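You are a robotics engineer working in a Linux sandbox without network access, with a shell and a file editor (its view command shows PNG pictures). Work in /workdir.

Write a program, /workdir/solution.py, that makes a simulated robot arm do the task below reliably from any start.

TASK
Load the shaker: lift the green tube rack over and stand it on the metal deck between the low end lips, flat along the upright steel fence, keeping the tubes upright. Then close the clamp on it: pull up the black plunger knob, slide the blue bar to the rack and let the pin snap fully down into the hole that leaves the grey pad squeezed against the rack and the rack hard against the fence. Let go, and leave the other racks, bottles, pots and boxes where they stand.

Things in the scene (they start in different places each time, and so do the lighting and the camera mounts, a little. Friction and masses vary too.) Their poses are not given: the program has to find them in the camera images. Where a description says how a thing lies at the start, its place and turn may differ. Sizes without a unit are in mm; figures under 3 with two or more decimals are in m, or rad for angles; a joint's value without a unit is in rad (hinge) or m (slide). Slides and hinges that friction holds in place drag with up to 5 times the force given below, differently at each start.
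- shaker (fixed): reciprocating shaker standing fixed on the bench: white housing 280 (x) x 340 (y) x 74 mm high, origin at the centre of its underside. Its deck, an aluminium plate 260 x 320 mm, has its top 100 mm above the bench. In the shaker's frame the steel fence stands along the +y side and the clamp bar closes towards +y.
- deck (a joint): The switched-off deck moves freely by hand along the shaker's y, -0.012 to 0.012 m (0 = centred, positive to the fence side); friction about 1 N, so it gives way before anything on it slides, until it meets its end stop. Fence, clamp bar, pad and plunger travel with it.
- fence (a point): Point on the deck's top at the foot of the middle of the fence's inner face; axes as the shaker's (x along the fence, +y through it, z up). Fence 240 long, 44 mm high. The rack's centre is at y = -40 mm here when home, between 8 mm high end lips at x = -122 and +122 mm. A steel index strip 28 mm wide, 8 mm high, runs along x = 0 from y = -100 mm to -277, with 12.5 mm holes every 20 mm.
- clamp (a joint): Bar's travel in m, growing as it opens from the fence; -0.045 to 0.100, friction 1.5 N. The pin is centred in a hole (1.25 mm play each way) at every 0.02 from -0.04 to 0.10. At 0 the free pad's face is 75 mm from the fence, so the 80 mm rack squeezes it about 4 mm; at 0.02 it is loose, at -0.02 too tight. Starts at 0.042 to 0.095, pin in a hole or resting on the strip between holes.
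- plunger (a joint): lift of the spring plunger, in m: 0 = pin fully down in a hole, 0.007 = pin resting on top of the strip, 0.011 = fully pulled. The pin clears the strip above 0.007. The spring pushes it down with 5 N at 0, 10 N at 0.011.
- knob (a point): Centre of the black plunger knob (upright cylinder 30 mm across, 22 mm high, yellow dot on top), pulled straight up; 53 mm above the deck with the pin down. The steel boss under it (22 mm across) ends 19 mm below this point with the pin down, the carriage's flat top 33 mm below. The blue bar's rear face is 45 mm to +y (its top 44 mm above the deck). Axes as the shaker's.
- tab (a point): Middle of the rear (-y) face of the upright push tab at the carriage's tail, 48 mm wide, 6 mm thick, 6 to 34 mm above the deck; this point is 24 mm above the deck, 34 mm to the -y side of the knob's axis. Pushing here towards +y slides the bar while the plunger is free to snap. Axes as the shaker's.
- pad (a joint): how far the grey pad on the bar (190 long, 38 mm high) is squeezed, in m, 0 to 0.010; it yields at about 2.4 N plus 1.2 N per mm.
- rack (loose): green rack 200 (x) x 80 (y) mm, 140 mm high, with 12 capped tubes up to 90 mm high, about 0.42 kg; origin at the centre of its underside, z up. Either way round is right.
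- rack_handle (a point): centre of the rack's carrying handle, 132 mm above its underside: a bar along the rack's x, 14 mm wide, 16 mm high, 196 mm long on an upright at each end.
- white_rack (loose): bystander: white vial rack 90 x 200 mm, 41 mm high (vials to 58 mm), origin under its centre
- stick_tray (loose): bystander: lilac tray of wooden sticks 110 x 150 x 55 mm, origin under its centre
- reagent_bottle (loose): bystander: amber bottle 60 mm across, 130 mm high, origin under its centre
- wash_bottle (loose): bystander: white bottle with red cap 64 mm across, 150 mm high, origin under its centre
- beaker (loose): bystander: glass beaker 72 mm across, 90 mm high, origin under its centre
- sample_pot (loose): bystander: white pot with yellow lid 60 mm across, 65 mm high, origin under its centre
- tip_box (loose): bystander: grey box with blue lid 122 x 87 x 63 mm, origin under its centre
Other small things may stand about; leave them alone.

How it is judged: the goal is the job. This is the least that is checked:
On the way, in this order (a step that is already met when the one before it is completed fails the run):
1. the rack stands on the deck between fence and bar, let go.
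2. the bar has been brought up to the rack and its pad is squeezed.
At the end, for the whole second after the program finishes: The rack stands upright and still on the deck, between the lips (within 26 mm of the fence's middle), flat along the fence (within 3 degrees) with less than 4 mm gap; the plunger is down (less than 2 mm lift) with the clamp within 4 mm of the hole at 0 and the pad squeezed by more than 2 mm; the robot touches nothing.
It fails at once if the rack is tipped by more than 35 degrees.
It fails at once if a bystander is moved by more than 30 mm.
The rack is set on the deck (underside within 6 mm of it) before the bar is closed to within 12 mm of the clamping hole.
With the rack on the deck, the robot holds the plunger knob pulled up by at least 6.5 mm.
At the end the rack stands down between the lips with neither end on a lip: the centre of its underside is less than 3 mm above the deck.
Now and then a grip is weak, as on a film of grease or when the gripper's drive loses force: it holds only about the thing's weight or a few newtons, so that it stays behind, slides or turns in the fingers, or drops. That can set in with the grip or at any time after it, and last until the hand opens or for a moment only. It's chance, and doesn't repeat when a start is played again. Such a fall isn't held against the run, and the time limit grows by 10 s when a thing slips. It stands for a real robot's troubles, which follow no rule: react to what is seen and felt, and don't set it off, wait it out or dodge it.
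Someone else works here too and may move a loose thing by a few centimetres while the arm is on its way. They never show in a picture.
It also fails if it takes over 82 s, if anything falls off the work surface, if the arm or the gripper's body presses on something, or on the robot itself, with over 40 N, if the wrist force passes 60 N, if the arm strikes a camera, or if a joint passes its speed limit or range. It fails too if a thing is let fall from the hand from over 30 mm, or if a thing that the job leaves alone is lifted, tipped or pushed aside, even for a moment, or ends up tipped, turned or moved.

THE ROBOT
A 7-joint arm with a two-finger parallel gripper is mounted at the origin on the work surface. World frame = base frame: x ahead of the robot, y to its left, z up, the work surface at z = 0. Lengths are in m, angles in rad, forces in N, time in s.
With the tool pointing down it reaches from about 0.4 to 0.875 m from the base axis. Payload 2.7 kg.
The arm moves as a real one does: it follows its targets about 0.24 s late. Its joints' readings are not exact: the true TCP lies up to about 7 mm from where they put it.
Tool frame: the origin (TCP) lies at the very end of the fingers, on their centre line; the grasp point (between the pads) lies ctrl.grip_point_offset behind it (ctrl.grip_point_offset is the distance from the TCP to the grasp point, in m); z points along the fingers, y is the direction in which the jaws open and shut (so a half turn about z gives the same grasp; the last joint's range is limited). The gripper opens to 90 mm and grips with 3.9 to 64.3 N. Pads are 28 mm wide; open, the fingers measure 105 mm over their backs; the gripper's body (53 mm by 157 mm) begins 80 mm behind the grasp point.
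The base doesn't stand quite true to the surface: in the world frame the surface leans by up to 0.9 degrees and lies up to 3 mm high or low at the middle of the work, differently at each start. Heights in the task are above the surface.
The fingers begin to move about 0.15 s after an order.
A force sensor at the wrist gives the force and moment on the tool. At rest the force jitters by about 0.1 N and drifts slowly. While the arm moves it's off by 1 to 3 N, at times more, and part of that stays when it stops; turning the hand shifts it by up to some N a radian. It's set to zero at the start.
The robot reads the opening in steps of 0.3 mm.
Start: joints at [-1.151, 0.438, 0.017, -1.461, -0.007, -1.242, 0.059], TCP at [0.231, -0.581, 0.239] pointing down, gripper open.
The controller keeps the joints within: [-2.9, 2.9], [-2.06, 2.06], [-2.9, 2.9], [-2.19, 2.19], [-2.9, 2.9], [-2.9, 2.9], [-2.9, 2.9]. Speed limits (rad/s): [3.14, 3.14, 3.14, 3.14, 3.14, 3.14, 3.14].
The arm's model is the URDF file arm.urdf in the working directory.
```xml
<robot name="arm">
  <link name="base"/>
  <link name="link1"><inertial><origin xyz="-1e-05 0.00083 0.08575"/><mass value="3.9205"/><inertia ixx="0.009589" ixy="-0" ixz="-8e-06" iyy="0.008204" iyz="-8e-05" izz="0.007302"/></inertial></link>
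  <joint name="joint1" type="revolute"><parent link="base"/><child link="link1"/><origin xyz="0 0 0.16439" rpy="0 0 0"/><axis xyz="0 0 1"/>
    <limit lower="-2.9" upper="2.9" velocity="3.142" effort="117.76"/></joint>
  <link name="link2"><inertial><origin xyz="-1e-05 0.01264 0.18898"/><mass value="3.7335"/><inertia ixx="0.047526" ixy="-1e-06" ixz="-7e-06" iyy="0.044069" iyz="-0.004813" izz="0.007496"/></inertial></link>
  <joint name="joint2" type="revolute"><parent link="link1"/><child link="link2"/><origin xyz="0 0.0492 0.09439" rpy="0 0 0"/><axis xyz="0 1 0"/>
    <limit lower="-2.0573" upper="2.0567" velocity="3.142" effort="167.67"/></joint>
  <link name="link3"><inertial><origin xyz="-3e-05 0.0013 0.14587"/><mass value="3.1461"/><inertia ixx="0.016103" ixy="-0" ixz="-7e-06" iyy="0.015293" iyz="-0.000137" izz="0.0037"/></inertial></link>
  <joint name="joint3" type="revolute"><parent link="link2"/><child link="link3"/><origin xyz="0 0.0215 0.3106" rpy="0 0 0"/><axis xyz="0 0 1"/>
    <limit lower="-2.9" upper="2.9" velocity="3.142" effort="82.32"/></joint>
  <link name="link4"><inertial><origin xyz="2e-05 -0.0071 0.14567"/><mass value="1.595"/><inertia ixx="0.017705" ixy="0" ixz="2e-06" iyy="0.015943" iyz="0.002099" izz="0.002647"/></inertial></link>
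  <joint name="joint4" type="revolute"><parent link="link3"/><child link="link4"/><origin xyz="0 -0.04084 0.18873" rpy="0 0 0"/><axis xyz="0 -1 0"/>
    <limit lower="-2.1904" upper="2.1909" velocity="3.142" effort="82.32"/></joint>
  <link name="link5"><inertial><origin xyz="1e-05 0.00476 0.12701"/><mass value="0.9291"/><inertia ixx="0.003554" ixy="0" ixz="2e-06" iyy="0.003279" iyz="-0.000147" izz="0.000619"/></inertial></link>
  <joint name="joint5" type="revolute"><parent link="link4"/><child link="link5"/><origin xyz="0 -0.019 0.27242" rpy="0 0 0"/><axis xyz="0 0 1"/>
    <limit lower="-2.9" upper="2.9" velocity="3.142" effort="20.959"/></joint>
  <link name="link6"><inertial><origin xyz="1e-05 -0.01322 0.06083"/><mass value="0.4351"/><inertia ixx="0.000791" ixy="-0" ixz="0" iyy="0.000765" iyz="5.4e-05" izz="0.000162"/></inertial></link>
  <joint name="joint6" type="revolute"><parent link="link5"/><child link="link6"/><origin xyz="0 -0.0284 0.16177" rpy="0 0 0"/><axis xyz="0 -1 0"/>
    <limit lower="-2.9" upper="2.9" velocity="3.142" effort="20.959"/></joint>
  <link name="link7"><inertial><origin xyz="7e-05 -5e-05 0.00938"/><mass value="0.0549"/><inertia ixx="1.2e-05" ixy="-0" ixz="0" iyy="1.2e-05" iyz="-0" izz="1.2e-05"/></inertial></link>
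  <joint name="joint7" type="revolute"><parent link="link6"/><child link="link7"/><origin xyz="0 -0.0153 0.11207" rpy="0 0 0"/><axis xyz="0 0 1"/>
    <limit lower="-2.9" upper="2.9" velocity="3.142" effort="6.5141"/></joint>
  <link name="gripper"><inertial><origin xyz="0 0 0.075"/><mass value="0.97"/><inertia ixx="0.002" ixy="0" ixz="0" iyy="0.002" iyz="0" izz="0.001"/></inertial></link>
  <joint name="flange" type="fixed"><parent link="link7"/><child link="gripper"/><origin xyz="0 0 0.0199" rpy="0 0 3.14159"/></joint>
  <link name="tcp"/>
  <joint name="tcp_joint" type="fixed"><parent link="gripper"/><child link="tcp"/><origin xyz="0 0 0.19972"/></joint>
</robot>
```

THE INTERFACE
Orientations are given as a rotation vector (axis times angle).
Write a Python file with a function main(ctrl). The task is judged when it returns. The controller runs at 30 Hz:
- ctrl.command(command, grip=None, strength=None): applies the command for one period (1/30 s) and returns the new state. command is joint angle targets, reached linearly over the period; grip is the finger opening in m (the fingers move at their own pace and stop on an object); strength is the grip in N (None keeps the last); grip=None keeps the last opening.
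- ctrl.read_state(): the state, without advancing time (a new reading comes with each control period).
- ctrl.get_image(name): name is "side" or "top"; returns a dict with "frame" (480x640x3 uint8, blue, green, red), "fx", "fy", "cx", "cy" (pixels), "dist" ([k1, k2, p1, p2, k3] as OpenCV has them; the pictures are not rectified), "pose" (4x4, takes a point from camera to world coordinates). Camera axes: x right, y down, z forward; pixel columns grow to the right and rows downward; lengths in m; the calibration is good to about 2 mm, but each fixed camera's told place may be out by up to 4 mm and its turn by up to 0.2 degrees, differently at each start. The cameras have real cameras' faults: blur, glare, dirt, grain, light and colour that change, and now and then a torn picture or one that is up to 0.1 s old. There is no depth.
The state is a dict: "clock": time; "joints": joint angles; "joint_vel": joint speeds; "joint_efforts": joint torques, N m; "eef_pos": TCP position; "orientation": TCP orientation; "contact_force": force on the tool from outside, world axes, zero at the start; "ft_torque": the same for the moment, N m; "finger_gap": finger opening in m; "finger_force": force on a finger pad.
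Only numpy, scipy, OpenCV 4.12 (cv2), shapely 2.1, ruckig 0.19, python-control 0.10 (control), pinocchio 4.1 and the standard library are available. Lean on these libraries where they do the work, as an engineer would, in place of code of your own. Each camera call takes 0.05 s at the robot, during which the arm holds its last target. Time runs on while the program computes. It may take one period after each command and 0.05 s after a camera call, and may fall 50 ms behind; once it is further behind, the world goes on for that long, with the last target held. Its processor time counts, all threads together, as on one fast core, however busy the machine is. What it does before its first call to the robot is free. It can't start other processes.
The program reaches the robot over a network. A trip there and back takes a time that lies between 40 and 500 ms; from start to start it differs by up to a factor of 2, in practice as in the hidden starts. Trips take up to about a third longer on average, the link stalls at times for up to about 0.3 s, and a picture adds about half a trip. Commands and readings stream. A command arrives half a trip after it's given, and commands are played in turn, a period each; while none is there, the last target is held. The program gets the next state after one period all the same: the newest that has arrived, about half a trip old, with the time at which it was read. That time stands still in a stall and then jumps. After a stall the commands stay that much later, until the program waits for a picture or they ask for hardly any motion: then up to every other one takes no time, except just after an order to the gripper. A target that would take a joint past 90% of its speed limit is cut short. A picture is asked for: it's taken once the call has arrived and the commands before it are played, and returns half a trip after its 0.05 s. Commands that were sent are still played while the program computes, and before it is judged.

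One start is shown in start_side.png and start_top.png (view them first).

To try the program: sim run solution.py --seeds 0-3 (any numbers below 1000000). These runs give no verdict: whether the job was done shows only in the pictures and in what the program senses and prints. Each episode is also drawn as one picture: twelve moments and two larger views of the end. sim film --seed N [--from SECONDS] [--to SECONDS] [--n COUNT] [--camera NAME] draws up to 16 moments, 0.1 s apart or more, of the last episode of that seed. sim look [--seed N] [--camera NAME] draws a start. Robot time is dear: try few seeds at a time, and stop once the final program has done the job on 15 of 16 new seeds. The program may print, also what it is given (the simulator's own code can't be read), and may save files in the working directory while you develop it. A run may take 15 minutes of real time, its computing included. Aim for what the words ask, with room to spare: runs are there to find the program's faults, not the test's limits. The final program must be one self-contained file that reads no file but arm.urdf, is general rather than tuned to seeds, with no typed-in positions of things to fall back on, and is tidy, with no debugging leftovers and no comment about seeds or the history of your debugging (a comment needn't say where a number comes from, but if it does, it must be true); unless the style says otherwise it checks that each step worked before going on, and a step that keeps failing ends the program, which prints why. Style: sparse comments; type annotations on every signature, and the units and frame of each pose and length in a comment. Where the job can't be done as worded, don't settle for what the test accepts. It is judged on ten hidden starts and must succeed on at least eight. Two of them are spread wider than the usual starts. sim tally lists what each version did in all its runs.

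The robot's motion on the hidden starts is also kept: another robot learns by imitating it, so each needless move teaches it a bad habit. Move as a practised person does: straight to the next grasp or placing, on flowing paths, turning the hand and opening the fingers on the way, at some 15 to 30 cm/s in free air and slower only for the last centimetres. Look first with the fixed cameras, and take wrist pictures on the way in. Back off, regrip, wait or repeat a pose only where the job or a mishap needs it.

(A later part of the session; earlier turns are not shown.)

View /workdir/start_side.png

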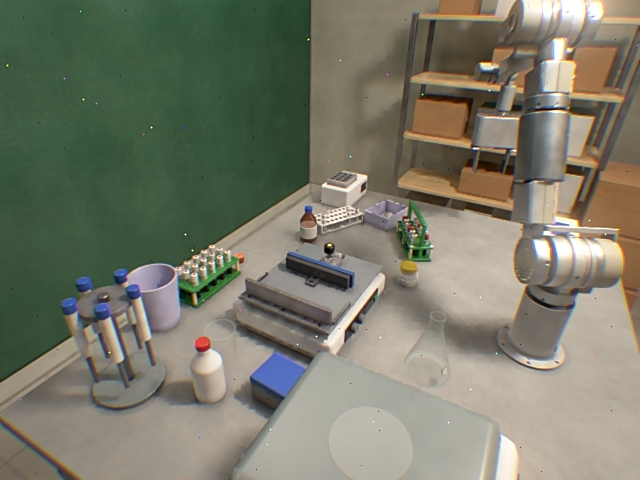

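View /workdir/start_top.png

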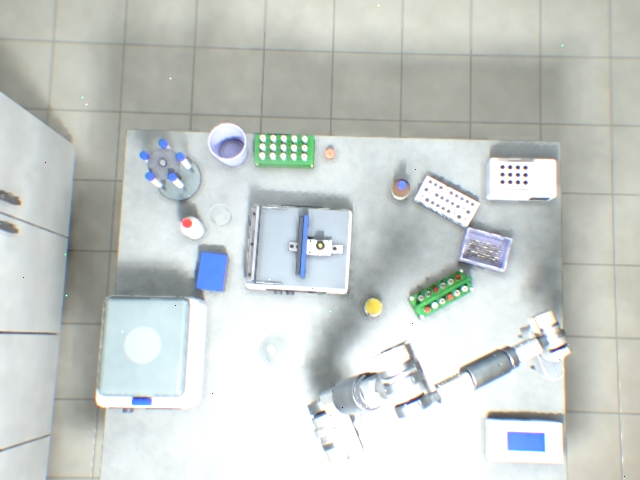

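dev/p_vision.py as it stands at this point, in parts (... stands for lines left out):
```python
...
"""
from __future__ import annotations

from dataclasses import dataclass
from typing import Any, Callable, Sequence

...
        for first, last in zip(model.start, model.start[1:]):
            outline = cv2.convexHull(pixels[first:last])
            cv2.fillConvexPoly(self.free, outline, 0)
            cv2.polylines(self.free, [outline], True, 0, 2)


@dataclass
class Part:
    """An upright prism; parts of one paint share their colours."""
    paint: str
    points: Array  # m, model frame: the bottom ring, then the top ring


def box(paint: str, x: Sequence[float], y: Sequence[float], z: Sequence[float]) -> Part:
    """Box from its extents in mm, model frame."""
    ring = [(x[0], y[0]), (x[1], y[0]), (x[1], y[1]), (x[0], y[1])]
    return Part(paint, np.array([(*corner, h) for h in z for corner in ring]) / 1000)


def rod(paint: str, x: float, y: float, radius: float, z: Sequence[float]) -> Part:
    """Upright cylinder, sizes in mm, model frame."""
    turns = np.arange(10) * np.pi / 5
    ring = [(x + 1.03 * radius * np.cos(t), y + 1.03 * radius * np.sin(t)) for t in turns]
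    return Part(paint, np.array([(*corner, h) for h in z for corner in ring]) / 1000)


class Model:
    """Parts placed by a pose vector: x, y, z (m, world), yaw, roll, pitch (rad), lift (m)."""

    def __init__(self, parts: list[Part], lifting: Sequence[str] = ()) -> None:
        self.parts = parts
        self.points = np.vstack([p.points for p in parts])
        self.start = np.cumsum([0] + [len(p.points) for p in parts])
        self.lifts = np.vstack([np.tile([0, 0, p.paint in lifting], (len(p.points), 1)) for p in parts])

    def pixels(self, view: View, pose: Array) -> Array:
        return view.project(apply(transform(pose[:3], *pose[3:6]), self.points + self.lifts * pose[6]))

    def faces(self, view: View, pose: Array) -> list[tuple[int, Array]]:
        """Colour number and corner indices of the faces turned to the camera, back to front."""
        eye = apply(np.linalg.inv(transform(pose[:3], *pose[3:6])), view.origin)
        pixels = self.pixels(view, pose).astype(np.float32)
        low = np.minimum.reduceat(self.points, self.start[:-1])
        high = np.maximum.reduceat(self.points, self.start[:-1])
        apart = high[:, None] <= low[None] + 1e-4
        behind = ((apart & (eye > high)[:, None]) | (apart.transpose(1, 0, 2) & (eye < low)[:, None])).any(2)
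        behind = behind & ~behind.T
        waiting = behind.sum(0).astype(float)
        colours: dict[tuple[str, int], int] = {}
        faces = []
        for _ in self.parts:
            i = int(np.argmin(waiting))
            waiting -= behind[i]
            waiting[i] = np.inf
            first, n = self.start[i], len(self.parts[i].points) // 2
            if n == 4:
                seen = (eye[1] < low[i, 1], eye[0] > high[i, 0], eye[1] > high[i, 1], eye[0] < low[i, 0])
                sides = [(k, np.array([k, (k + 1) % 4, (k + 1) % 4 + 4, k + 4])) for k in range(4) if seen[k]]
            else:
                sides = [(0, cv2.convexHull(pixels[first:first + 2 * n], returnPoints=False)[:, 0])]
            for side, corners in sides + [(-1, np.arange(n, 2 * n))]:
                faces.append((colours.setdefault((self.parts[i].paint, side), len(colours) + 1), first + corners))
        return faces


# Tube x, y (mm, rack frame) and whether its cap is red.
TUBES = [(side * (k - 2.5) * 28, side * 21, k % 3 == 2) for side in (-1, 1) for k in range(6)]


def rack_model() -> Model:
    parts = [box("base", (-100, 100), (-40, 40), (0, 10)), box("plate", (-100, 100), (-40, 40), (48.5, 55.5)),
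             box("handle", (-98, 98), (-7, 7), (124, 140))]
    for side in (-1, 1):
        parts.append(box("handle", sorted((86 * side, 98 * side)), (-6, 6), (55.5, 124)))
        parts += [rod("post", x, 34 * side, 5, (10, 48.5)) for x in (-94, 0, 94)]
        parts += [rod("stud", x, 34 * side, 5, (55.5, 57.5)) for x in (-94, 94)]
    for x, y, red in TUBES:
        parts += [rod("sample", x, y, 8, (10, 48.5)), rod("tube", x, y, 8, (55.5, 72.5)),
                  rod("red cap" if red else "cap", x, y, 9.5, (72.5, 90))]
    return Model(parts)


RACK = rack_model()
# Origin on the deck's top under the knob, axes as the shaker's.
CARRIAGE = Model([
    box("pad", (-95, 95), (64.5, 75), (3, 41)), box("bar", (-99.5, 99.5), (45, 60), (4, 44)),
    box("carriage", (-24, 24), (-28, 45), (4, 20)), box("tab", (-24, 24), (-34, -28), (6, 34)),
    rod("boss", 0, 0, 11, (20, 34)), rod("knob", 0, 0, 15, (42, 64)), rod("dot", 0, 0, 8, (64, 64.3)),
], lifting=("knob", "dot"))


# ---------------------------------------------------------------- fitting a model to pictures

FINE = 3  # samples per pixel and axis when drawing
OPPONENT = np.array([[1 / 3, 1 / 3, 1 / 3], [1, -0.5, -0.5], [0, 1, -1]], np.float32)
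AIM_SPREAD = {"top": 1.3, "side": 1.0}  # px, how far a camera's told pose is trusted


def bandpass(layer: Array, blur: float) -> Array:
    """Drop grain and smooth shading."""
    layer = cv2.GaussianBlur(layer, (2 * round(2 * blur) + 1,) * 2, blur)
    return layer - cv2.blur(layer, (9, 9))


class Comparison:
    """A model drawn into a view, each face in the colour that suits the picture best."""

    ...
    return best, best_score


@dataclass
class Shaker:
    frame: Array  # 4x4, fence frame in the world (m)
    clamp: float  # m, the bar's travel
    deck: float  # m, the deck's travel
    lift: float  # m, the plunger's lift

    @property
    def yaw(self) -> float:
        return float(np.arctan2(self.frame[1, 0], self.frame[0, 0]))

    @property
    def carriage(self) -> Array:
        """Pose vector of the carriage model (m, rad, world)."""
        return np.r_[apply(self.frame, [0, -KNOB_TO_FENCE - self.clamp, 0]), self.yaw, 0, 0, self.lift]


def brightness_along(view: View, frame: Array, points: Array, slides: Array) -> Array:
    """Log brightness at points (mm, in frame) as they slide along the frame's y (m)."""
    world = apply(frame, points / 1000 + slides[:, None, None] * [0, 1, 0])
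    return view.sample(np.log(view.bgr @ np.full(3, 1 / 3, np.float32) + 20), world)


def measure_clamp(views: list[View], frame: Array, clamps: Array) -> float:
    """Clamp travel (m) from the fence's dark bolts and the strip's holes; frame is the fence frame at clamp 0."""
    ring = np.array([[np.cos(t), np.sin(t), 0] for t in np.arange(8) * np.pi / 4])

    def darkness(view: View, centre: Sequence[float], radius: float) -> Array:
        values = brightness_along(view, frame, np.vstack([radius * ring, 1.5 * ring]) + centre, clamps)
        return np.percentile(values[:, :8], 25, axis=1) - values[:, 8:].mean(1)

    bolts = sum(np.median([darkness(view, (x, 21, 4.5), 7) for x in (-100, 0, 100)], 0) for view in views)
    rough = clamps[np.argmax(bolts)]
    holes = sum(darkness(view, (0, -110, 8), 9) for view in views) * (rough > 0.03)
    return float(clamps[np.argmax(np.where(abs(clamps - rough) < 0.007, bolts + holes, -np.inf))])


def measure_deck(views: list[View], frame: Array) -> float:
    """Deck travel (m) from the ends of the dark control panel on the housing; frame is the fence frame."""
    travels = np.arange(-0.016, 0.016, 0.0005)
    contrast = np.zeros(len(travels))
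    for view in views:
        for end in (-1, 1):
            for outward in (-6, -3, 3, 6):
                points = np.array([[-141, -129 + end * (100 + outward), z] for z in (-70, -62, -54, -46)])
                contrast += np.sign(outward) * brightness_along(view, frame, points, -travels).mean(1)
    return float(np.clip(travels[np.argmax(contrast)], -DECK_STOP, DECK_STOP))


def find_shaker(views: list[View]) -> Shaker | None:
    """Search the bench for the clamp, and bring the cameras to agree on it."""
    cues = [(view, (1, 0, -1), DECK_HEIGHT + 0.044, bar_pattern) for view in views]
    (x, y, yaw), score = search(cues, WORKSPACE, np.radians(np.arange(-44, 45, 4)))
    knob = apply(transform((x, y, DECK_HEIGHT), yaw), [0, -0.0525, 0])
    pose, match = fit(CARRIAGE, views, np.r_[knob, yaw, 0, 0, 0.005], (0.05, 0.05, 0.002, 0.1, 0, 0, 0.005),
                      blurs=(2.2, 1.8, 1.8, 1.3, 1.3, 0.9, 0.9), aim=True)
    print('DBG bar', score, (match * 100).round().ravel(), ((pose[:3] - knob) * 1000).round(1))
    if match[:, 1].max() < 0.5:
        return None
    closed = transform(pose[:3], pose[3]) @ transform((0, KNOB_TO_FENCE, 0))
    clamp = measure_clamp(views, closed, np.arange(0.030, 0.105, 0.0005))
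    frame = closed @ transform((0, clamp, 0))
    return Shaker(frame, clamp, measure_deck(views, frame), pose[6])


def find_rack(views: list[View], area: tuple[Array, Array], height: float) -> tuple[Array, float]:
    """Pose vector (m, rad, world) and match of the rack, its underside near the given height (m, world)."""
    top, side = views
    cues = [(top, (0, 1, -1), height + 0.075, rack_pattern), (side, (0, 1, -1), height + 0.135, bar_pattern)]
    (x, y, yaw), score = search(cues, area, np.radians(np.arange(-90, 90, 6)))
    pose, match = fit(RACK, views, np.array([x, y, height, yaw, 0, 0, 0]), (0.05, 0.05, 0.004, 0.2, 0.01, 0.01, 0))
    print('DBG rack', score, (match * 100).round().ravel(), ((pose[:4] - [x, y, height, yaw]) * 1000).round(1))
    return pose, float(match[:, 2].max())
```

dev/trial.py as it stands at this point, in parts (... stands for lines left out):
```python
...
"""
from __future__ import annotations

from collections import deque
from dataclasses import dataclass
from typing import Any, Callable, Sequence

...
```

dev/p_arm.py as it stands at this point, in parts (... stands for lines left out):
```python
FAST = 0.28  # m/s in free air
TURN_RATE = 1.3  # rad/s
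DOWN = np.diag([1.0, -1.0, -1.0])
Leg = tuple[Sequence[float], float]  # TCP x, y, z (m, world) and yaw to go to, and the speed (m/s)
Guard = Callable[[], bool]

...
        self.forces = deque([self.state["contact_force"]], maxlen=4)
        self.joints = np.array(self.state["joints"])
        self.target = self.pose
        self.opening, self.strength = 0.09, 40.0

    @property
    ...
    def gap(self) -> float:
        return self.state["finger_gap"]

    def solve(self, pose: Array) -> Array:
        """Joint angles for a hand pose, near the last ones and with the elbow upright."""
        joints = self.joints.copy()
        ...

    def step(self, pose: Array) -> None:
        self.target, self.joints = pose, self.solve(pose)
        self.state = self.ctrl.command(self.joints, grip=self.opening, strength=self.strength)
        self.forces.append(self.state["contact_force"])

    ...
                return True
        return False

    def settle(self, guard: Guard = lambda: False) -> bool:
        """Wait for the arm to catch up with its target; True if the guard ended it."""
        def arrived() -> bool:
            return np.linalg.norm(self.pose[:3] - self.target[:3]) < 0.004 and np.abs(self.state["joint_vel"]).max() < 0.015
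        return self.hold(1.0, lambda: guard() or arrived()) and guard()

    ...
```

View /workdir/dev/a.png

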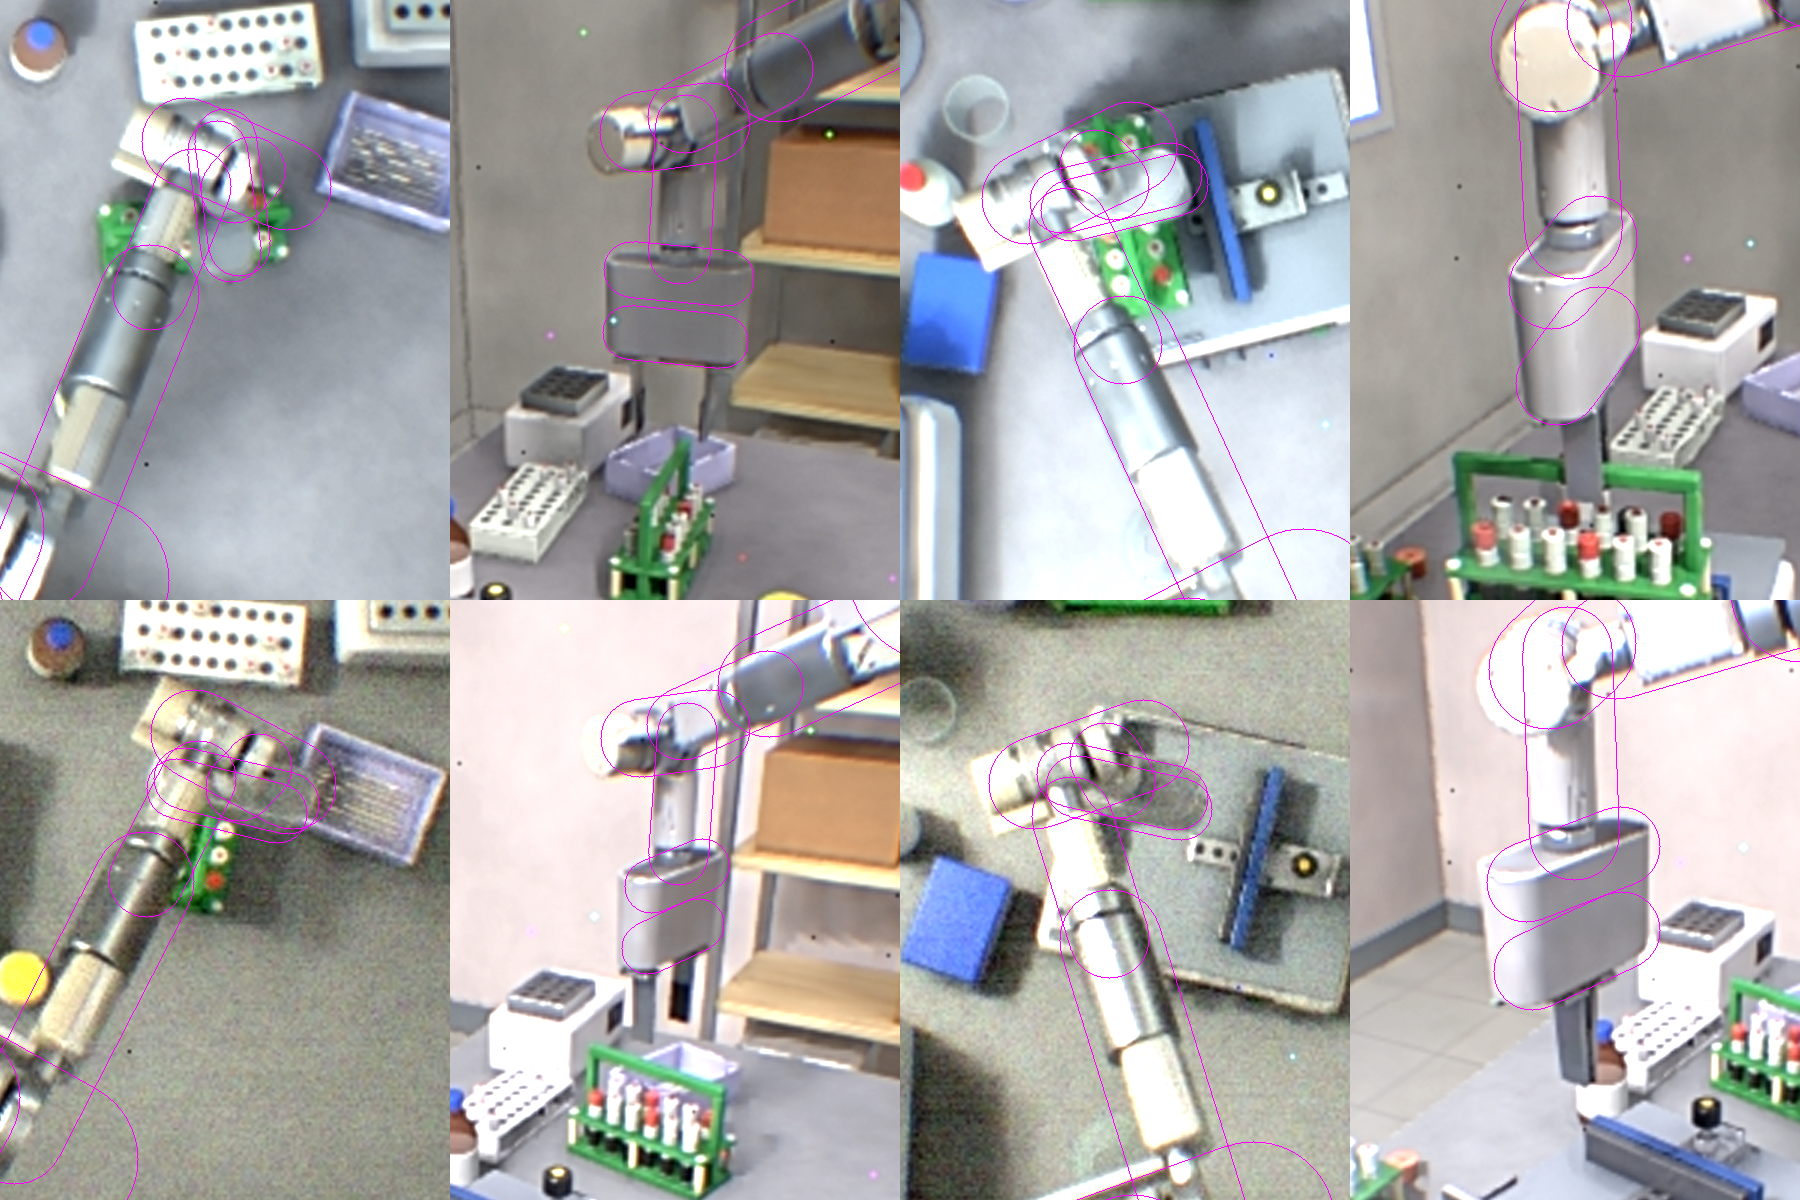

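```bash
cd /workdir/dev; python - <<'E'
s=open('p_vision.py').read()
s=s.replace("from dataclasses import dataclass","from collections import deque\nfrom dataclasses import dataclass")
s=s.replace('''            cv2.polylines(self.free, [outline], True, 0, 2)
''','''            cv2.polylines(self.free, [outline], True, 0, 2)

    def hide_limb(self, ends: Array, radius: float) -> None:
        """Ignore the pixels that a capsule covers (m, world)."""
        depth = (ends.mean(0) - self.origin) @ self.image["pose"][:3, 2]
        first, last = self.project(ends).round().astype(int)
        cv2.line(self.free, first, last, 0, round(2 * radius * self.image["fx"] / depth))
''')
s=s.replace('''], lifting=("knob", "dot"))
''','''], lifting=("knob", "dot"))
FENCE = Model([box("fence", (-120, 120), (0, 7), (0, 44))])
''')
a=s.index("@dataclass\nclass Shaker")
s=s[:a]+'''@dataclass
class Shaker:
    frame: Array  # 4x4, fence frame in the world (m)
    clamp: float  # m, the bar's travel
    deck: float  # m, the deck's travel
    lift: float  # m, the plunger's lift

    @property
    def yaw(self) -> float:
        return float(np.arctan2(self.frame[1, 0], self.frame[0, 0]))

    def pose_at(self, point: Sequence[float]) -> Array:
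        """Pose vector (m, rad, world) of a thing square to the fence at a point (m, fence frame)."""
        return np.r_[apply(self.frame, point), self.yaw, 0, 0, 0]

    def local(self, point: Array) -> Array:
        """World point (m) in the fence frame."""
        return apply(np.linalg.inv(self.frame), point[:3])

    def skew(self, yaw: float) -> float:
        """Angle of a world yaw to the fence, either way round."""
        return (yaw - self.yaw + np.pi / 2) % np.pi - np.pi / 2


def brightness_along(view: View, frame: Array, points: Array, slides: Array) -> Array:
    """Log brightness at points (mm, in frame) as they slide along the frame's y (m)."""
    world = apply(frame, points / 1000 + slides[:, None, None] * [0, 1, 0])
    return np.log(view.sample(view.bgr, world).mean(2) + 20)


def measure_clamp(views: list[View], frame: Array, clamps: Array) -> float:
    """Clamp travel (m) from the fence's dark bolts and the strip's first hole; frame is the fence frame at clamp 0."""
    ring = np.array([[np.cos(t), np.sin(t), 0] for t in np.arange(8) * np.pi / 4])

    def darkness(view: View, centre: Sequence[float], radius: float) -> Array:
        values = brightness_along(view, frame, np.vstack([radius * ring, 1.5 * ring]) + centre, clamps)
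        return np.percentile(values[:, :8], 25, axis=1) - values[:, 8:].mean(1)

    bolts = sum(np.median([darkness(view, (x, 21, 4.5), 7) for x in (-100, 0, 100)], 0) for view in views)
    rough = clamps[np.argmax(bolts)]
    hole = sum(darkness(view, (0, -110, 8), 9) for view in views) * (rough > 0.035)  # else under the bar
    return float(clamps[np.argmax(np.where(abs(clamps - rough) < 0.007, bolts + hole, -np.inf))])


def measure_deck(views: list[View], frame: Array) -> float:
    """Deck travel (m) from the ends of the dark control panel on the housing; frame is the fence frame."""
    travels = np.arange(-0.016, 0.016, 0.0005)
    contrast = np.zeros(len(travels))
    for view in views:
        for end in (-1, 1):
            for outward in (-6, -3, 3, 6):
                points = np.array([[-141, -129 + end * (100 + outward), z] for z in (-70, -62, -54, -46)])
                contrast += np.sign(outward) * brightness_along(view, frame, points, -travels).mean(1)
    return float(np.clip(travels[np.argmax(contrast)], -DECK_STOP, DECK_STOP))


def measure_finger(side: View, rack: Array) -> float | None:
    """Where along the handle (m, rack frame) the near finger hides its green; rack is a pose vector (world)."""
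    frame = transform(rack[:3], *rack[3:6])
    near = np.sign(apply(np.linalg.inv(frame), side.origin)[1])
    xs = np.arange(-0.05, 0.0505, 0.001)
    points = np.stack(np.meshgrid(xs, [0.011 * near], [0.132, 0.136, 0.140], indexing="ij"), -1)[:, 0]
    green = side.sample(side.bgr, apply(frame, points)).mean(1) @ [-0.5, 1, -0.5]
    notch = -np.convolve(green, np.r_[np.full(10, -1 / 20), np.full(29, 1 / 29), np.full(10, -1 / 20)], "valid")
    print('DBG notch', round(notch.max()), round(green.max()))
    return float(xs[24 + np.argmax(notch)]) if notch.max() > max(0.3 * green.max(), 5) else None


def find_shaker(views: list[View]) -> Shaker | None:
    """Search the bench for the clamp, and bring the cameras to agree on it."""
    cues = [(view, (1, 0, -1), DECK_HEIGHT + 0.044, bar_pattern) for view in views]
    (x, y, yaw), score = search(cues, WORKSPACE, np.radians(np.arange(-44, 45, 4)))
    knob = apply(transform((x, y, DECK_HEIGHT), yaw), [0, -0.0525, 0])
    pose, match = fit(CARRIAGE, views, np.r_[knob, yaw, 0, 0, 0.005], (0.05, 0.05, 0.002, 0.1, 0, 0, 0.005),
                      blurs=(2.2, 1.8, 1.8, 1.3, 1.3, 0.9, 0.9), aim=True)
    print('DBG bar', round(score, 2), (match * 100).round().ravel())
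    if match[:, 1].max() < 0.75:
        return None
    closed = transform(pose[:3], pose[3]) @ transform((0, KNOB_TO_FENCE, 0))
    clamp = measure_clamp(views, closed, np.arange(0.030, 0.105, 0.0005))
    frame = closed @ transform((0, clamp, 0))
    return Shaker(frame, clamp, measure_deck(views, frame), pose[6])


def fit_rack(views: list[View], guess: Array, spread: Sequence[float]) -> Array | None:
    """Pose vector (m, rad, world) of the rack near a guess, if it is there."""
    pose, match = fit(RACK, views, guess, spread)
    print('DBG rack', (match * 100).round().ravel(), ((pose - guess) * 1000)[:6])
    return pose if match[:, 2].max() > 0.6 else None


def find_rack(views: list[View], area: tuple[Array, Array], height: float, spread: Sequence[float]) -> Array | None:
    """Search an area (m, world) for the rack, its underside near the given height (m, world)."""
    top, side = views
    cues = [(top, (0, 1, -1), height + 0.075, rack_pattern), (side, (0, 1, -1), height + 0.135, bar_pattern)]
    (x, y, yaw), score = search(cues, area, np.radians(np.arange(-90, 90, 6)))
    print('DBG search', round(score, 2))
    return fit_rack(views, np.array([x, y, height, yaw, 0, 0, 0]), spread)
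'''
open('p_vision.py','w').write(s)
s=open('p_arm.py').read()
s=s.replace('''Leg = tuple''','''# Capsules around the arm: joint number, both ends (m, that joint's frame) and radius (m).
LIMBS = [(2, (0, 0.02, 0), (0, 0.02, 0.31), 0.065), (3, (0, 0, 0), (0, 0, 0.19), 0.06),
         (4, (0, 0.09, 0), (0, -0.06, 0), 0.065), (4, (0, -0.01, 0), (0, -0.017, 0.27), 0.04),
         (5, (0, 0, 0), (0, 0, 0.12), 0.031), (6, (0, 0.07, 0), (0, -0.012, 0), 0.041),
         (6, (0, -0.015, 0), (0, -0.015, 0.13), 0.032), (7, (0, -0.052, 0.04), (0, 0.052, 0.04), 0.03),
         (7, (0, -0.052, 0.105), (0, 0.052, 0.105), 0.03)]
Leg = tuple''')
s=s.replace("self.opening, self.strength = 0.09, 40.0","self.opening = 0.09  # m")
s=s.replace("strength=self.strength","strength=STRENGTH").replace("DOWN = np","STRENGTH = 50.0  # N\nDOWN = np")
s=s.replace('''    def solve(self''','''    @property
    def weak(self) -> bool:
        """The fingers press much less than they were told to."""
        return self.state["finger_force"] < 0.6 * STRENGTH

    def limbs(self) -> list[tuple[Array, float]]:
        """Ends (m, world) and radius (m) of capsules around the arm and fingers."""
        pin.forwardKinematics(self.model, self.data, np.asarray(self.state["joints"]))
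        fingers = [(7, (0, y, 0.13), (0, y, 0.21), 0.017) for y in (-self.gap / 2 - 0.004, self.gap / 2 + 0.004)]
        return [(apply(self.data.oMi[joint].homogeneous, [a, b]), radius) for joint, a, b, radius in LIMBS + fingers]

    def solve(self''')
s=s.replace("< 0.004 and np.abs(self.state[\"joint_vel\"]).max() < 0.015","< slack and np.abs(self.state[\"joint_vel\"]).max() < 0.015")
s=s.replace('''guard: Guard = lambda: False) -> bool:
        """Wait for the arm to catch up with its target;''','''guard: Guard = lambda: False, slack: float = 0.003) -> bool:
        """Wait for the arm to come to rest within slack (m) of its target;''')
s+='''
    def relax(self) -> None:
        """Stop pressing on whatever holds the hand back."""
        self.step(np.r_[self.pose[:3], self.target[3]])

    def grip(self, width: float) -> bool:
        """Close the fingers; True if they hold something of the given width (m)."""
        self.opening = 0.0
        self.hold(1.6, lambda: self.gap < width - 0.005 or (self.gap < width + 0.004 and self.state["finger_force"] > 5))
        self.hold(0.2, lambda: not self.weak)
        return abs(self.gap - width) < 0.004 and not self.weak

    def release(self, opening: float) -> None:
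        """Open the fingers (m) until they are clear of what they held."""
        clear = min(self.gap + 0.01, opening - 0.003)
        self.opening = opening
        if not self.hold(1.5, lambda: self.gap > clear):
            raise Failed("the fingers do not open")
'''
open('p_arm.py','w').write(s)
E
cat > p_job.py <<'E'


# ---------------------------------------------------------------- the job

TRIES = 4
HANDLE_WIDTH, KNOB_WIDTH = 0.014, 0.030  # m
GRIP_HEIGHT = 0.110  # m, fingertips above the rack's underside
HOVER_HEIGHT = 0.175  # m, the same while looking before the grasp
CARRY_HEIGHT = 0.100  # m, rack's underside above the deck while it passes over the knob
KNOB_OPENING, TAB_OPENING = 0.056, 0.070  # m
PULL = 0.011  # m, the plunger's full lift
# Spreads of a rack's pose vector about a guess.
STANDING = (0.05, 0.05, 0.004, 0.2, 0.01, 0.01, 0)
SAME_HEIGHT = (0.03, 0.03, 0, 0.2, 0, 0, 0)
IN_HAND = (0.008, 0.006, 0.008, 0.03, 0.015, 0.05, 0)
FALLEN = (0.05, 0.05, 0.02, 0.2, 0.15, 0.15, 0)


def handle_of(rack: Array) -> Array:
    """Handle's centre (m, world) for a rack's pose vector."""
    return apply(transform(rack[:3], *rack[3:6]), [0, 0, HANDLE_HEIGHT])


def up(height: float) -> Array:
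    """Change of a hand pose by a height (m, world z)."""
    return np.array([0, 0, height, 0])


class Job:
    def __init__(self, ctrl: Any) -> None:
        self.ctrl, self.arm = ctrl, Arm(ctrl)
        self.shifts = {"top": np.zeros(2), "side": np.zeros(2)}  # px
        self.offset = np.zeros(3)  # m, world: the TCP as the cameras see it, less as the joints tell it
        self.shaker, self.rack = self.survey()

    def look(self, *names: str) -> list[View]:
        views = [View(name, self.ctrl.get_image(name), self.shifts[name]) for name in names]
        self.arm.state = self.ctrl.read_state()
        for view in views:
            for ends, radius in self.arm.limbs():
                view.hide_limb(ends + self.offset, radius)
        return views

    def at(self, x: float, y: float, z: float) -> Array:
        """Hand pose with the TCP at a point (m, fence frame) and the jaws across the fence."""
        yaw = self.arm.target[3] - self.shaker.skew(self.arm.target[3])
        return np.r_[apply(self.shaker.frame, [x, y, z]) - self.offset, yaw]

    def where(self) -> Array:
        """TCP (m, fence frame)."""
        return self.shaker.local(self.arm.pose[:3] + self.offset)

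    def felt(self, baseline: Array) -> Array:
        """Wrist force less a baseline (N, world), in the fence frame's axes."""
        return (self.arm.force - baseline) @ self.shaker.frame[:3, :3]

    def survey(self) -> tuple[Shaker, Array]:
        """The shaker, and the rack's pose vector (m, rad, world)."""
        for _ in range(TRIES):
            views = self.look("top", "side")
            shaker = find_shaker(views)
            rack = find_rack(views, WORKSPACE, 0.0, STANDING) if shaker else None
            if shaker and rack is not None:
                self.shifts = {view.name: view.shift for view in views}
                print('DBG shaker', shaker.frame[:3, 3] * 1000, np.r_[shaker.yaw, shaker.clamp, shaker.deck, shaker.lift] * 1000, rack * 1000)
                return shaker, rack
        raise Failed("cannot find the shaker and the rack in the pictures")

    # ------------------------------------------------------------ loading the rack

    def load(self) -> None:
        for _ in range(TRIES + 1):
            if self.grasp_rack() and self.carry_rack() and self.set_rack_down():
                self.hover_over_knob()
            else:
                print("the rack is not firmly in the hand")
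            self.update_rack()
            if self.rack_is_seated():
                return
        raise Failed("cannot get the rack onto the deck")

    def update_rack(self) -> bool:
        """Look for the rack where it should be, then anywhere; True if it has moved."""
        side, = self.look("side")
        side.hide(FENCE, self.shaker.pose_at((0, 0, 0)))
        seen = fit_rack([side], self.rack, SAME_HEIGHT)
        if seen is not None and np.linalg.norm(seen[:2] - self.rack[:2]) < 0.005 and abs(seen[3] - self.rack[3]) < 0.04:
            return False
        views = self.look("top") + [side]
        nearby = (self.rack[:2] - 0.08, self.rack[:2] + 0.08)
        for attempt in range(TRIES):
            places = [(nearby, self.rack[2], STANDING)] if attempt == 0 else []
            places += [(WORKSPACE, height, FALLEN) for height in (0, DECK_HEIGHT, DECK_HEIGHT + 0.03)]
            for place in places:
                seen = find_rack(views, *place)
                if seen is not None and np.abs(seen[4:6]).max() < 0.45:
                    self.rack = seen
                    return True
            if attempt == 0:
                self.clear_view()
            views = self.look("top", "side")
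        raise Failed("cannot see the rack standing anywhere; it may have fallen over")

    def clear_view(self) -> None:
        """Lift the hand and take it behind the clamp, out of the top camera's way."""
        aside = self.at(-0.03, -0.34, 0.19)
        self.arm.move([(np.r_[self.arm.target[:2], max(self.arm.target[2], aside[2] - 0.09), aside[3]], FAST), (aside, FAST)])
        self.arm.settle(slack=0.01)

    def grasp_pose(self) -> Array:
        """Hand pose on the rack's handle, the way round that needs the least turning in all."""
        yaw = min((self.rack[3] + k * np.pi for k in range(-2, 3)),
                  key=lambda a: abs(a - self.arm.target[3]) + abs(a - self.shaker.yaw))
        return np.r_[handle_of(self.rack) - self.offset, yaw] + up(GRIP_HEIGHT - HANDLE_HEIGHT)

    def grasp_rack(self) -> bool:
        arm, hover = self.arm, up(HOVER_HEIGHT - GRIP_HEIGHT)
        arm.opening = 0.08
        goal = self.grasp_pose()
        if np.linalg.norm(goal[:2] - arm.target[:2]) > 0.015:
            risen = arm.target + up(max(goal[2] + hover[2] - arm.target[2], 0))
            arm.move([(risen, FAST), (goal + hover + up(0.025), FAST), (goal + hover, 0.2)])
            if self.update_rack():
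                print("the rack has been moved")
                goal = self.grasp_pose()
        baseline = arm.force
        above = goal + up(min(arm.target[2] - goal[2], 0.05))

        def bumped() -> bool:
            return np.linalg.norm(arm.force - baseline) > 9

        if arm.move([(above, 0.15), (goal, 0.1)], bumped, 0.2):
            arm.relax()
            arm.move([(goal + hover, 0.15)])
            return False
        if arm.grip(HANDLE_WIDTH):
            return True
        arm.release(0.08)
        return False

    def lost(self) -> bool:
        return self.arm.gap < HANDLE_WIDTH - 0.005

    def carry_rack(self) -> bool:
        """Take the rack to just above the fence's top; False if it slipped, with the hand open again."""
        arm, start = self.arm, self.arm.target
        baseline = arm.force
        over = self.at(0, -0.056, GRIP_HEIGHT + 0.056)
        over[3] = self.shaker.yaw + np.pi * round((start[3] - self.shaker.yaw) / np.pi if abs(start[3]) > 2.6 else 0)
        high = over + up(CARRY_HEIGHT - 0.056)
        if np.linalg.norm(over[:2] - start[:2]) < 0.04:
            legs = [(start + up(over[2] - start[2]), 0.15), (over, 0.1)]
        else:
            toward = np.r_[high[:2] - start[:2], 0, 0] / np.linalg.norm(high[:2] - start[:2])
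            clear = start + up(high[2] - start[2])
            legs = [(clear + up(-0.04), FAST), (clear + 0.03 * toward, FAST), (high - 0.03 * toward, FAST), (over, 0.2)]

        def near_start() -> bool:
            return np.linalg.norm(arm.target[:2] - start[:2]) < 0.03

        if not arm.move(legs, lambda: self.lost() or (arm.weak and near_start())):
            return True
        if not self.lost() and not arm.settle(self.lost):
            def landed() -> bool:
                return self.lost() or self.felt(baseline)[2] > 5
            low = start + up(min(arm.target[2] - start[2], 0.04))
            if not arm.move([(start + up(arm.target[2] - start[2]), 0.1), (low, 0.12), (start, 0.035)], landed, 0.15):
                arm.settle(landed)
            arm.relax()
        arm.release(0.08)
        return False

    def measure_held_rack(self) -> Array | None:
        """Pose vector (m, rad, world) of the rack in the hand; also ties the hand to the cameras."""
        views = self.look("top", "side")
        hand = self.arm.pose
        for sag in (0, 0.015):
            guess = np.r_[hand[:3] + self.offset - [0, 0, GRIP_HEIGHT + sag], hand[3], 0, 0, 0]
            held = fit_rack(views, guess, IN_HAND)
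            if held is not None:
                axes = transform((0, 0, 0), held[3])[:3, :3]
                along, across, _ = (handle_of(held) - hand[:3]) @ axes
                finger = measure_finger(views[1], held)
                self.offset = axes @ [0 if finger is None else np.clip(along + finger, -0.012, 0.012), across, 0]
                print('DBG offset', self.offset * 1000, finger)
                return held
        return None

    def set_rack_down(self) -> bool:
        """Stand the rack on the deck against the fence and open the hand; False if it slipped out first."""
        arm, shaker = self.arm, self.shaker
        for _ in range(TRIES):
            held = None if arm.settle(self.lost) else self.measure_held_rack()
            if self.lost():
                self.rack = shaker.pose_at((0, -0.05, 0))
                arm.release(0.08)
                return False
            if held is None:
                continue
            over, baseline = arm.target, arm.force
            handle = shaker.local(handle_of(held))
            foot = shaker.local(held)
            home = np.r_[arm.pose[:3] + shaker.frame[:3, :3] @ [-handle[0], -RACK_HALF_WIDTH - foot[1], HANDLE_HEIGHT - handle[2]],
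                         arm.pose[3] - shaker.skew(held[3])]
            back = np.r_[-shaker.frame[:3, 1], 0]

            def touched(limit: float = 7) -> bool:
                return self.lost() or self.felt(baseline)[2] > limit or np.linalg.norm(self.felt(baseline)[:2]) > 14

            if not (arm.move([(home + 0.01 * back + up(0.025), 0.1), (home + 0.001 * back + up(0.006), 0.05),
                              (home + 0.001 * back + up(-0.001), 0.02)], touched, 0.2) or arm.settle(lambda: touched(3))):
                arm.move([(arm.target + up(-0.012), 0.008)], lambda: touched(3), 0.1)
            height = arm.pose[2] - home[2]
            print('DBG down', round(height * 1000, 1), self.felt(baseline), (arm.pose - home) * 1000)
            if self.lost() or (height < 0.005 + 0.1 * abs(held[5]) and touched(2)):
                self.rack = shaker.pose_at((0, -RACK_HALF_WIDTH - 0.001, 0))
                arm.relax()
                arm.release(KNOB_OPENING)
                return True
            print("the rack did not meet the deck where it should")
            arm.relax()
            arm.move([(arm.target + up(over[2] - arm.target[2]), 0.1), (over, 0.1)])
        raise Failed("cannot stand the rack on the deck")

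    def rack_is_seated(self) -> bool:
        x, y, z = self.shaker.local(self.rack)
        return (abs(x) < 0.02 and -0.058 < y < -0.025 and abs(z) < 0.008
                and abs(self.shaker.skew(self.rack[3])) < 0.1 and np.abs(self.rack[4:6]).max() < 0.06)

    # ------------------------------------------------------------ closing the clamp

    def hover_over_knob(self) -> None:
        arm, knob = self.arm, -KNOB_TO_FENCE - self.shaker.clamp
        x, y, z = self.where()
        goal = self.at(0, knob, 0.095)
        if np.linalg.norm(goal - arm.target) > 0.005:
            arm.opening = KNOB_OPENING
            legs = [(arm.target + up(max(0.168 - z, 0)), FAST), (self.at(0, knob + 0.02, 0.16), FAST)] if y > knob else []
            arm.move(legs + [(goal, 0.2)], ease=0.25)

    def close_clamp(self) -> None:
        for _ in range(TRIES - 1):
            self.hover_over_knob()
            self.slide_bar()
            self.push_tab()
            knob = self.where()[1] + 0.034 - TAB_OPENING / 2
            print('DBG stall', round((knob - (-KNOB_TO_FENCE + DECK_STOP - self.shaker.deck)) * 1000, 1))
            self.arm.relax()
            self.arm.move([(self.arm.target - np.r_[0.005 * self.shaker.frame[:3, 1], 0], 0.04)], ease=0.1)
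            self.clear_view()
            if self.check_clamp(knob):
                return
            print(f"the pin is not in the clamping hole (clamp at {self.shaker.clamp * 1000:.0f} mm)")
        raise Failed("cannot get the pin into the clamping hole")

    def pull_knob(self, knob: float) -> Array | None:
        """Grip the knob (at y in m, fence frame) and pull it to its stop; the unloaded wrist force (N, world)."""
        arm, baseline = self.arm, self.arm.force
        if arm.move([(self.at(0, knob, min(self.where()[2], 0.075)), 0.12), (self.at(0, knob, KNOB_HEIGHT - 0.01), 0.05)],
                    lambda: self.felt(baseline)[2] > 6, 0.2):
            arm.relax()
            if self.where()[2] > KNOB_HEIGHT + 0.003:
                arm.move([(self.at(0, knob, 0.095), 0.1)])
                raise Failed("the fingers meet something above the knob")
        arm.settle()
        baseline = arm.force
        if not arm.grip(KNOB_WIDTH):
            return None
        arm.relax()
        rise = PULL - np.clip(self.shaker.lift, 0, 0.007)
        arm.move([(arm.target + up(rise + 0.004), 0.03), (arm.target + up(PULL + 0.016), 0.009)],
                 lambda: arm.weak or self.felt(baseline)[2] < -14, 0.1)
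        print('DBG pull', self.felt(baseline), self.where() * 1000)
        return baseline if not arm.weak and self.felt(baseline)[2] < -14 else None

    def slide_bar(self) -> None:
        """Slide the bar by its pulled knob until the pin is between the loose hole and the clamping hole."""
        arm = self.arm
        closed = -KNOB_TO_FENCE + DECK_STOP - self.shaker.deck  # m, knob's y once the deck is at its stop
        knob = -KNOB_TO_FENCE - self.shaker.clamp
        for _ in range(TRIES):
            baseline = self.pull_knob(knob)
            if baseline is not None:
                # The arm is soft: it has to be led by a few millimetres to carry the spring and the drag.
                x, y, z = self.where()
                arm.step(self.at(x, y, z + 0.0035))

                def troubled() -> bool:
                    force = self.felt(baseline)
                    return arm.weak or force[2] > -3.5 or abs(force[1]) > 16 or np.linalg.norm(force) > 38

                goal = closed - (0.003 if y < closed - 0.008 else 0.013)
                stopped = arm.move([(self.at(x, goal, z + 0.0035), 0.045)], troubled, 0.2) or arm.settle(troubled, 0.015)
                short = closed - self.where()[1] - 0.008
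                if not stopped and short > 0.003:
                    arm.move([(self.at(x, goal + short, z + 0.0035), 0.03)], troubled, 0.1) or arm.settle(troubled, 0.02)
                print('DBG slid', stopped, self.felt(baseline), self.where() * 1000, round((closed - self.where()[1]) * 1000, 1))
            arm.relax()
            arm.hold(0.2)
            knob = self.where()[1]
            arm.relax()
            if baseline is not None and 0 < closed - knob < 0.013:
                return
            print("the knob slipped or the bar stuck")
            arm.release(KNOB_OPENING)
        raise Failed("cannot slide the bar to the rack")

    def push_tab(self) -> None:
        """Let go of the knob and push the tab with the rear finger until the pin stops the bar."""
        arm = self.arm
        x, y, _ = self.where()
        arm.release(TAB_OPENING)
        arm.forces.clear()
        arm.hold(0.07)
        baseline = arm.force
        y -= 0.004
        if arm.move([(self.at(x, y, 0.045), 0.06), (self.at(x, y, 0.028), 0.04)], lambda: self.felt(baseline)[2] > 6, 0.15):
            arm.relax()
        track = deque(maxlen=12)

        def stopped() -> bool:
            track.append(self.where()[1])
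            push = -self.felt(baseline)[1]
            return push > 27 or (push > 18 and track[-1] - track[0] < 0.0004)

        arm.move([(arm.target + np.r_[0.06 * self.shaker.frame[:3, 1], 0], 0.018)], stopped, 0.15)
        print('DBG push', self.felt(baseline), self.where() * 1000, round((self.where()[1] - y) * 1000, 1))

    def check_clamp(self, knob: float) -> bool:
        """Measure the clamp anew, the knob being near y (m, fence frame); True if it is locked on the rack."""
        for _ in range(TRIES):
            views = self.look("top", "side")
            rack = fit_rack(views, self.shaker.pose_at((0, DECK_STOP - self.shaker.deck - RACK_HALF_WIDTH, 0)), STANDING)
            if rack is None:
                continue
            views[1].hide(RACK, rack)
            guess = self.shaker.pose_at((0, knob, 0)) + [0, 0, 0, 0, 0, 0, 0.003]
            carriage, match = fit(CARRIAGE, views, guess, (0.003, 0.01, 0, 0.005, 0, 0, 0.005))
            if match[:, 1].max() < 0.6:
                continue
            closed = transform(carriage[:3], self.shaker.yaw) @ transform((0, KNOB_TO_FENCE, 0))
            clamp = measure_clamp(views, closed, np.arange(-0.012, 0.07, 0.0005))
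            frame = closed @ transform((0, clamp, 0))
            print('DBG final clamp', np.r_[clamp, carriage[6], measure_deck(views, frame), self.shaker.local(frame[:3, 3])[1] + self.shaker.deck] * 1000, (match * 100).round().ravel())
            self.shaker, self.rack = Shaker(frame, clamp, DECK_STOP, carriage[6]), rack
            print('DBG final rack', self.shaker.local(rack) * 1000, round(np.degrees(self.shaker.skew(rack[3])), 1))
            if not self.rack_is_seated():
                raise Failed("the rack has shifted out of its place on the deck")
            return abs(clamp) < 0.008 and carriage[6] < 0.005
        raise Failed("cannot see whether the clamp is closed")


def main(ctrl: Any) -> None:
    try:
        job = Job(ctrl)
        job.load()
        job.close_clamp()
    except Failed as reason:
        print(f"stopped: {reason}")
    else:
        print("the rack is clamped on the deck")
E
cat > build.sh <<'E'
cd /workdir/dev; cat p_vision.py p_arm.py p_job.py logger.py > trial.py
cat p_vision.py p_arm.py p_job.py | grep -v "print('DBG" > ../solution.py
E
sh build.sh; cd ..; sim run dev/trial.py --seeds 0-3
```

```text
seed 0: ran (27.56 s, 0.51 s of it while the program computed)
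  peaks (forces smoothed over 0.04 s; joint_speed as a share of its limit): {'wrist_N': 37.95, 'joint_speed': 0.17}
  printed:
    0.5 DBG bar 0.57 [65. 88. 80. 63. 95. 75.]
    0.5 DBG search 0.52
    0.5 DBG rack [90. 60. 94. 67. 71. 85.] [-2.3 -0.9 -0.7 20.7  0.2  2.7]
    0.5 DBG shaker [581.5 280.1  99.3] [35.7 53.5  9.5  6.9] [ 582.7 -195.9   -0.7  -84.     0.2    2.7    0. ]
    3.5 DBG rack [66. 71. 87.] [-0.2  0.2  0.   9.6  0.  -0. ]
    9.3 DBG rack [55. 57. 87. 64. 42. 73.] [-1.3  1.   0.4  6.7  8.5  2. ]
    9.3 DBG notch 39 80
    9.3 DBG offset [-1.  -0.1  0. ] 4.163336342344337e-17
    10.9 DBG down 4.4 [-1.4 -1.   4.6] [ 0.3 -2.   4.4  0.1]
    13.2 DBG rack [59. 32. 76.] [ 1.6 -1.6 -0.   6.4 -0.  -0. ]
    16.9 DBG pull [ 10.5  -1.4 -14.9] [  -0.4 -203.3   47.2]
    18.8 DBG slid False [  9.6  -6.3 -13.3] [  -0.1 -156.    47.6] 8.5
    22.7 DBG push [ -3.7 -23.6  15.1] [  -0.9 -143.2   28.3] 16.2
    22.7 DBG stall 3.3
    26.0 DBG rack [67. 57. 85. 51. 34. 69.] [1.2 2.6 1.2 1.6 6.6 0.2]
    26.0 DBG final clamp [ 0.   0.6 12.  12.6] [35. 51. 26. 88. 79. 46.]
    26.0 DBG final rack [  1.  -38.    1.2] 0.1
    26.0 the rack is clamped on the deck
    LOG 21839387
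seed 1: ran (27.11 s, 0.45 s of it while the program computed)
  peaks (forces smoothed over 0.04 s; joint_speed as a share of its limit): {'wrist_N': 32.45, 'joint_speed': 0.21}
  printed:
    0.5 DBG bar 0.62 [67. 97. 95. 67. 94. 88.]
    0.5 DBG search 0.57
    0.5 DBG rack [86. 59. 91. 60. 54. 84.] [-1.8  0.6  1.1 -4.3 -3.3  5.2]
    0.5 DBG shaker [530.6 279.5 100.5] [227.   43.    0.5   6.8] [  543.2  -289.4     1.1 -1470.4    -3.3     5.2     0. ]
    3.2 DBG rack [59. 54. 82.] [ 0.4 -0.5 -0.   2.7 -0.   0. ]
    9.5 DBG rack [66. 62. 88. 53. 51. 68.] [ 1.6  8.8  3.1 -0.8  6.5 12.1]
    9.5 DBG notch 38 65
    9.5 DBG offset [-5.5  6.3  0. ] -0.008999999999999966
    11.2 DBG down 3.4 [-0.9 -0.8  4.4] [ 0.4 -0.9  3.4  0.3]
    13.4 DBG rack [56. 44. 68.] [ 1.  -0.8 -0.  17.2  0.   0. ]
    17.0 DBG pull [ 10.   -1.7 -15.3] [  -0.3 -193.5   47.3]
    18.9 DBG slid False [ 6.3 -5.1 -9.9] [   0.2 -147.8   46.1] 9.3
    22.6 DBG push [  5.8 -23.9  -5.7] [   0.5 -137.1   27.8] 13.9
    22.6 DBG stall 0.4
    25.6 DBG rack [68. 55. 91. 47. 40. 71.] [-0.5  0.2 -1.4 -2.8  1.8 11.8]
    25.6 DBG final clamp [ 0.5  2.4 11.5 10.9] [55. 92. 50. 49. 63. 41.]
    25.6 DBG final rack [  0.1 -38.6  -1.4] -0.2
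    25.6 the rack is clamped on the deck
    LOG 21833951
seed 2: ran (27.32 s, 0.79 s of it while the program computed)
  peaks (forces smoothed over 0.04 s; joint_speed as a share of its limit): {'wrist_N': 31.12, 'joint_speed': 0.17}; upsets: ['rack was moved 19 mm at 2.8 s']
  printed:
    0.4 DBG bar 0.62 [59. 95. 77. 58. 94. 83.]
    0.4 DBG search 0.48
    0.4 DBG rack [89. 51. 88. 52. 66. 83.] [  0.5  -1.6  -2.1 -17.4   2.2  -4.9]
    0.4 DBG shaker [579.7 228.2  98.2] [-205.    76.5   -6.     7.8] [ 545.5 -326.6   -2.1 -226.9    2.2   -4.9    0. ]
    3.1 DBG rack [41. 63. 84.] [16.9 -9.5  0.   6.5  0.  -0. ]
    3.2 DBG search 0.3
    3.2 DBG rack [87. 51. 87. 59. 65. 84.] [  2.2   2.    0.5 -10.1   2.5  -7.4]
    3.2 the rack has been moved
    9.4 DBG rack [71. 63. 91. 46. 59. 73.] [-0.8  4.5 -0.9  9.   8.9 -6.4]
    9.4 DBG notch 49 80
    9.4 DBG offset [6.9 1.8 0. ] 0.00900000000000005
    11.0 DBG down 4.9 [-0.3 -1.2  5.1] [-0.1 -1.7  4.9  0.2]
    13.3 DBG rack [50. 52. 71.] [ 2.6 -0.9 -0.  -3.1 -0.  -0. ]
    16.7 DBG pull [ 10.2   0.6 -14.8] [  -0.4 -226.7   47.3]
    19.5 DBG slid False [  8.6  -5.6 -11.9] [  -0.1 -141.9   48.2] 9.9
    22.9 DBG push [ -4.  -23.2   5.6] [  -2.  -129.6   26.1] 15.4
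    22.9 DBG stall 1.4
    25.8 DBG rack [71. 63. 92. 39. 44. 71.] [ 2.2  0.3 -0.   1.1  8.9 -4.6]
    25.8 DBG final clamp [-0.5  1.  10.   9.7] [48. 85. 39. 56. 83. 47.]
    25.8 DBG final rack [  1.5 -37.   -0. ] 0.1
    25.8 the rack is clamped on the deck
    LOG 21835623
seed 3: ran (26.52 s, 0.62 s of it while the program computed)
  peaks (forces smoothed over 0.04 s; joint_speed as a share of its limit): {'wrist_N': 33.81, 'joint_speed': 0.19}; upsets: ['rack was moved 25 mm at 2.0 s']
  printed:
    0.4 DBG bar 0.59 [68. 97. 92. 49. 93. 86.]
    0.4 DBG search 0.72
    0.4 DBG rack [86. 56. 95. 56. 63. 85.] [  1.9   0.7  -2.4 -39.1   8.    6.2]
    0.4 DBG shaker [528.7 237.4  98.3] [38.2 48.   3.5  6.9] [  476.9  -274.3    -2.4 -1295.7     8.      6.2     0. ]
    3.0 DBG rack [44. 53. 84.] [-12.1  19.1  -0.   -0.5   0.    0. ]
    3.2 DBG search 0.41
    3.2 DBG rack [78. 38. 89. 46. 56. 87.] [  1.7  -3.1  -1.  -42.9   3.9   3.7]
    3.2 the rack has been moved
    9.3 DBG rack [38. 60. 84. 32. 42. 72.] [  2.4   1.   -2.1   1.9   3.2 -13.7]
    9.3 DBG notch 32 68
    9.3 DBG offset [-2.3  0.4  0. ] -0.002999999999999961
    10.9 DBG down 2.5 [-1.  -0.5  3.7] [ 0.5 -1.3  2.5  0.2]
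    13.2 DBG rack [36. 42. 70.] [ 1.9  0.9  0.  -7.6  0.  -0. ]
    16.7 DBG pull [ 10.5  -0.2 -15.1] [  -0.4 -198.3   47.3]
    18.6 DBG slid False [ 13.7  -6.  -19.6] [  -0.3 -150.7   47.5] 9.2
    22.1 DBG push [  4.3 -24.2   3.7] [  -0.9 -140.9   27. ] 13.2
    22.1 DBG stall -0.4
    25.0 DBG rack [59. 61. 94. 28. 40. 70.] [  2.9  -0.3  -2.1   4.9  12.6 -14.2]
    25.0 DBG final clamp [ 1.   0.2  8.5 10. ] [60. 90. 41. 72. 81. 56.]
    25.0 DBG final rack [  2.8 -38.5  -2.1] 0.3
    25.0 the rack is clamped on the deck
    LOG 21835360
seed 0 drawn, picture: /workdir/pics/film_23_0.png
seed 1 drawn, picture: /workdir/pics/film_23_1.png
seed 2 drawn, picture: /workdir/pics/film_23_2.png
seed 3 drawn, picture: /workdir/pics/film_23_3.png
4 run
```

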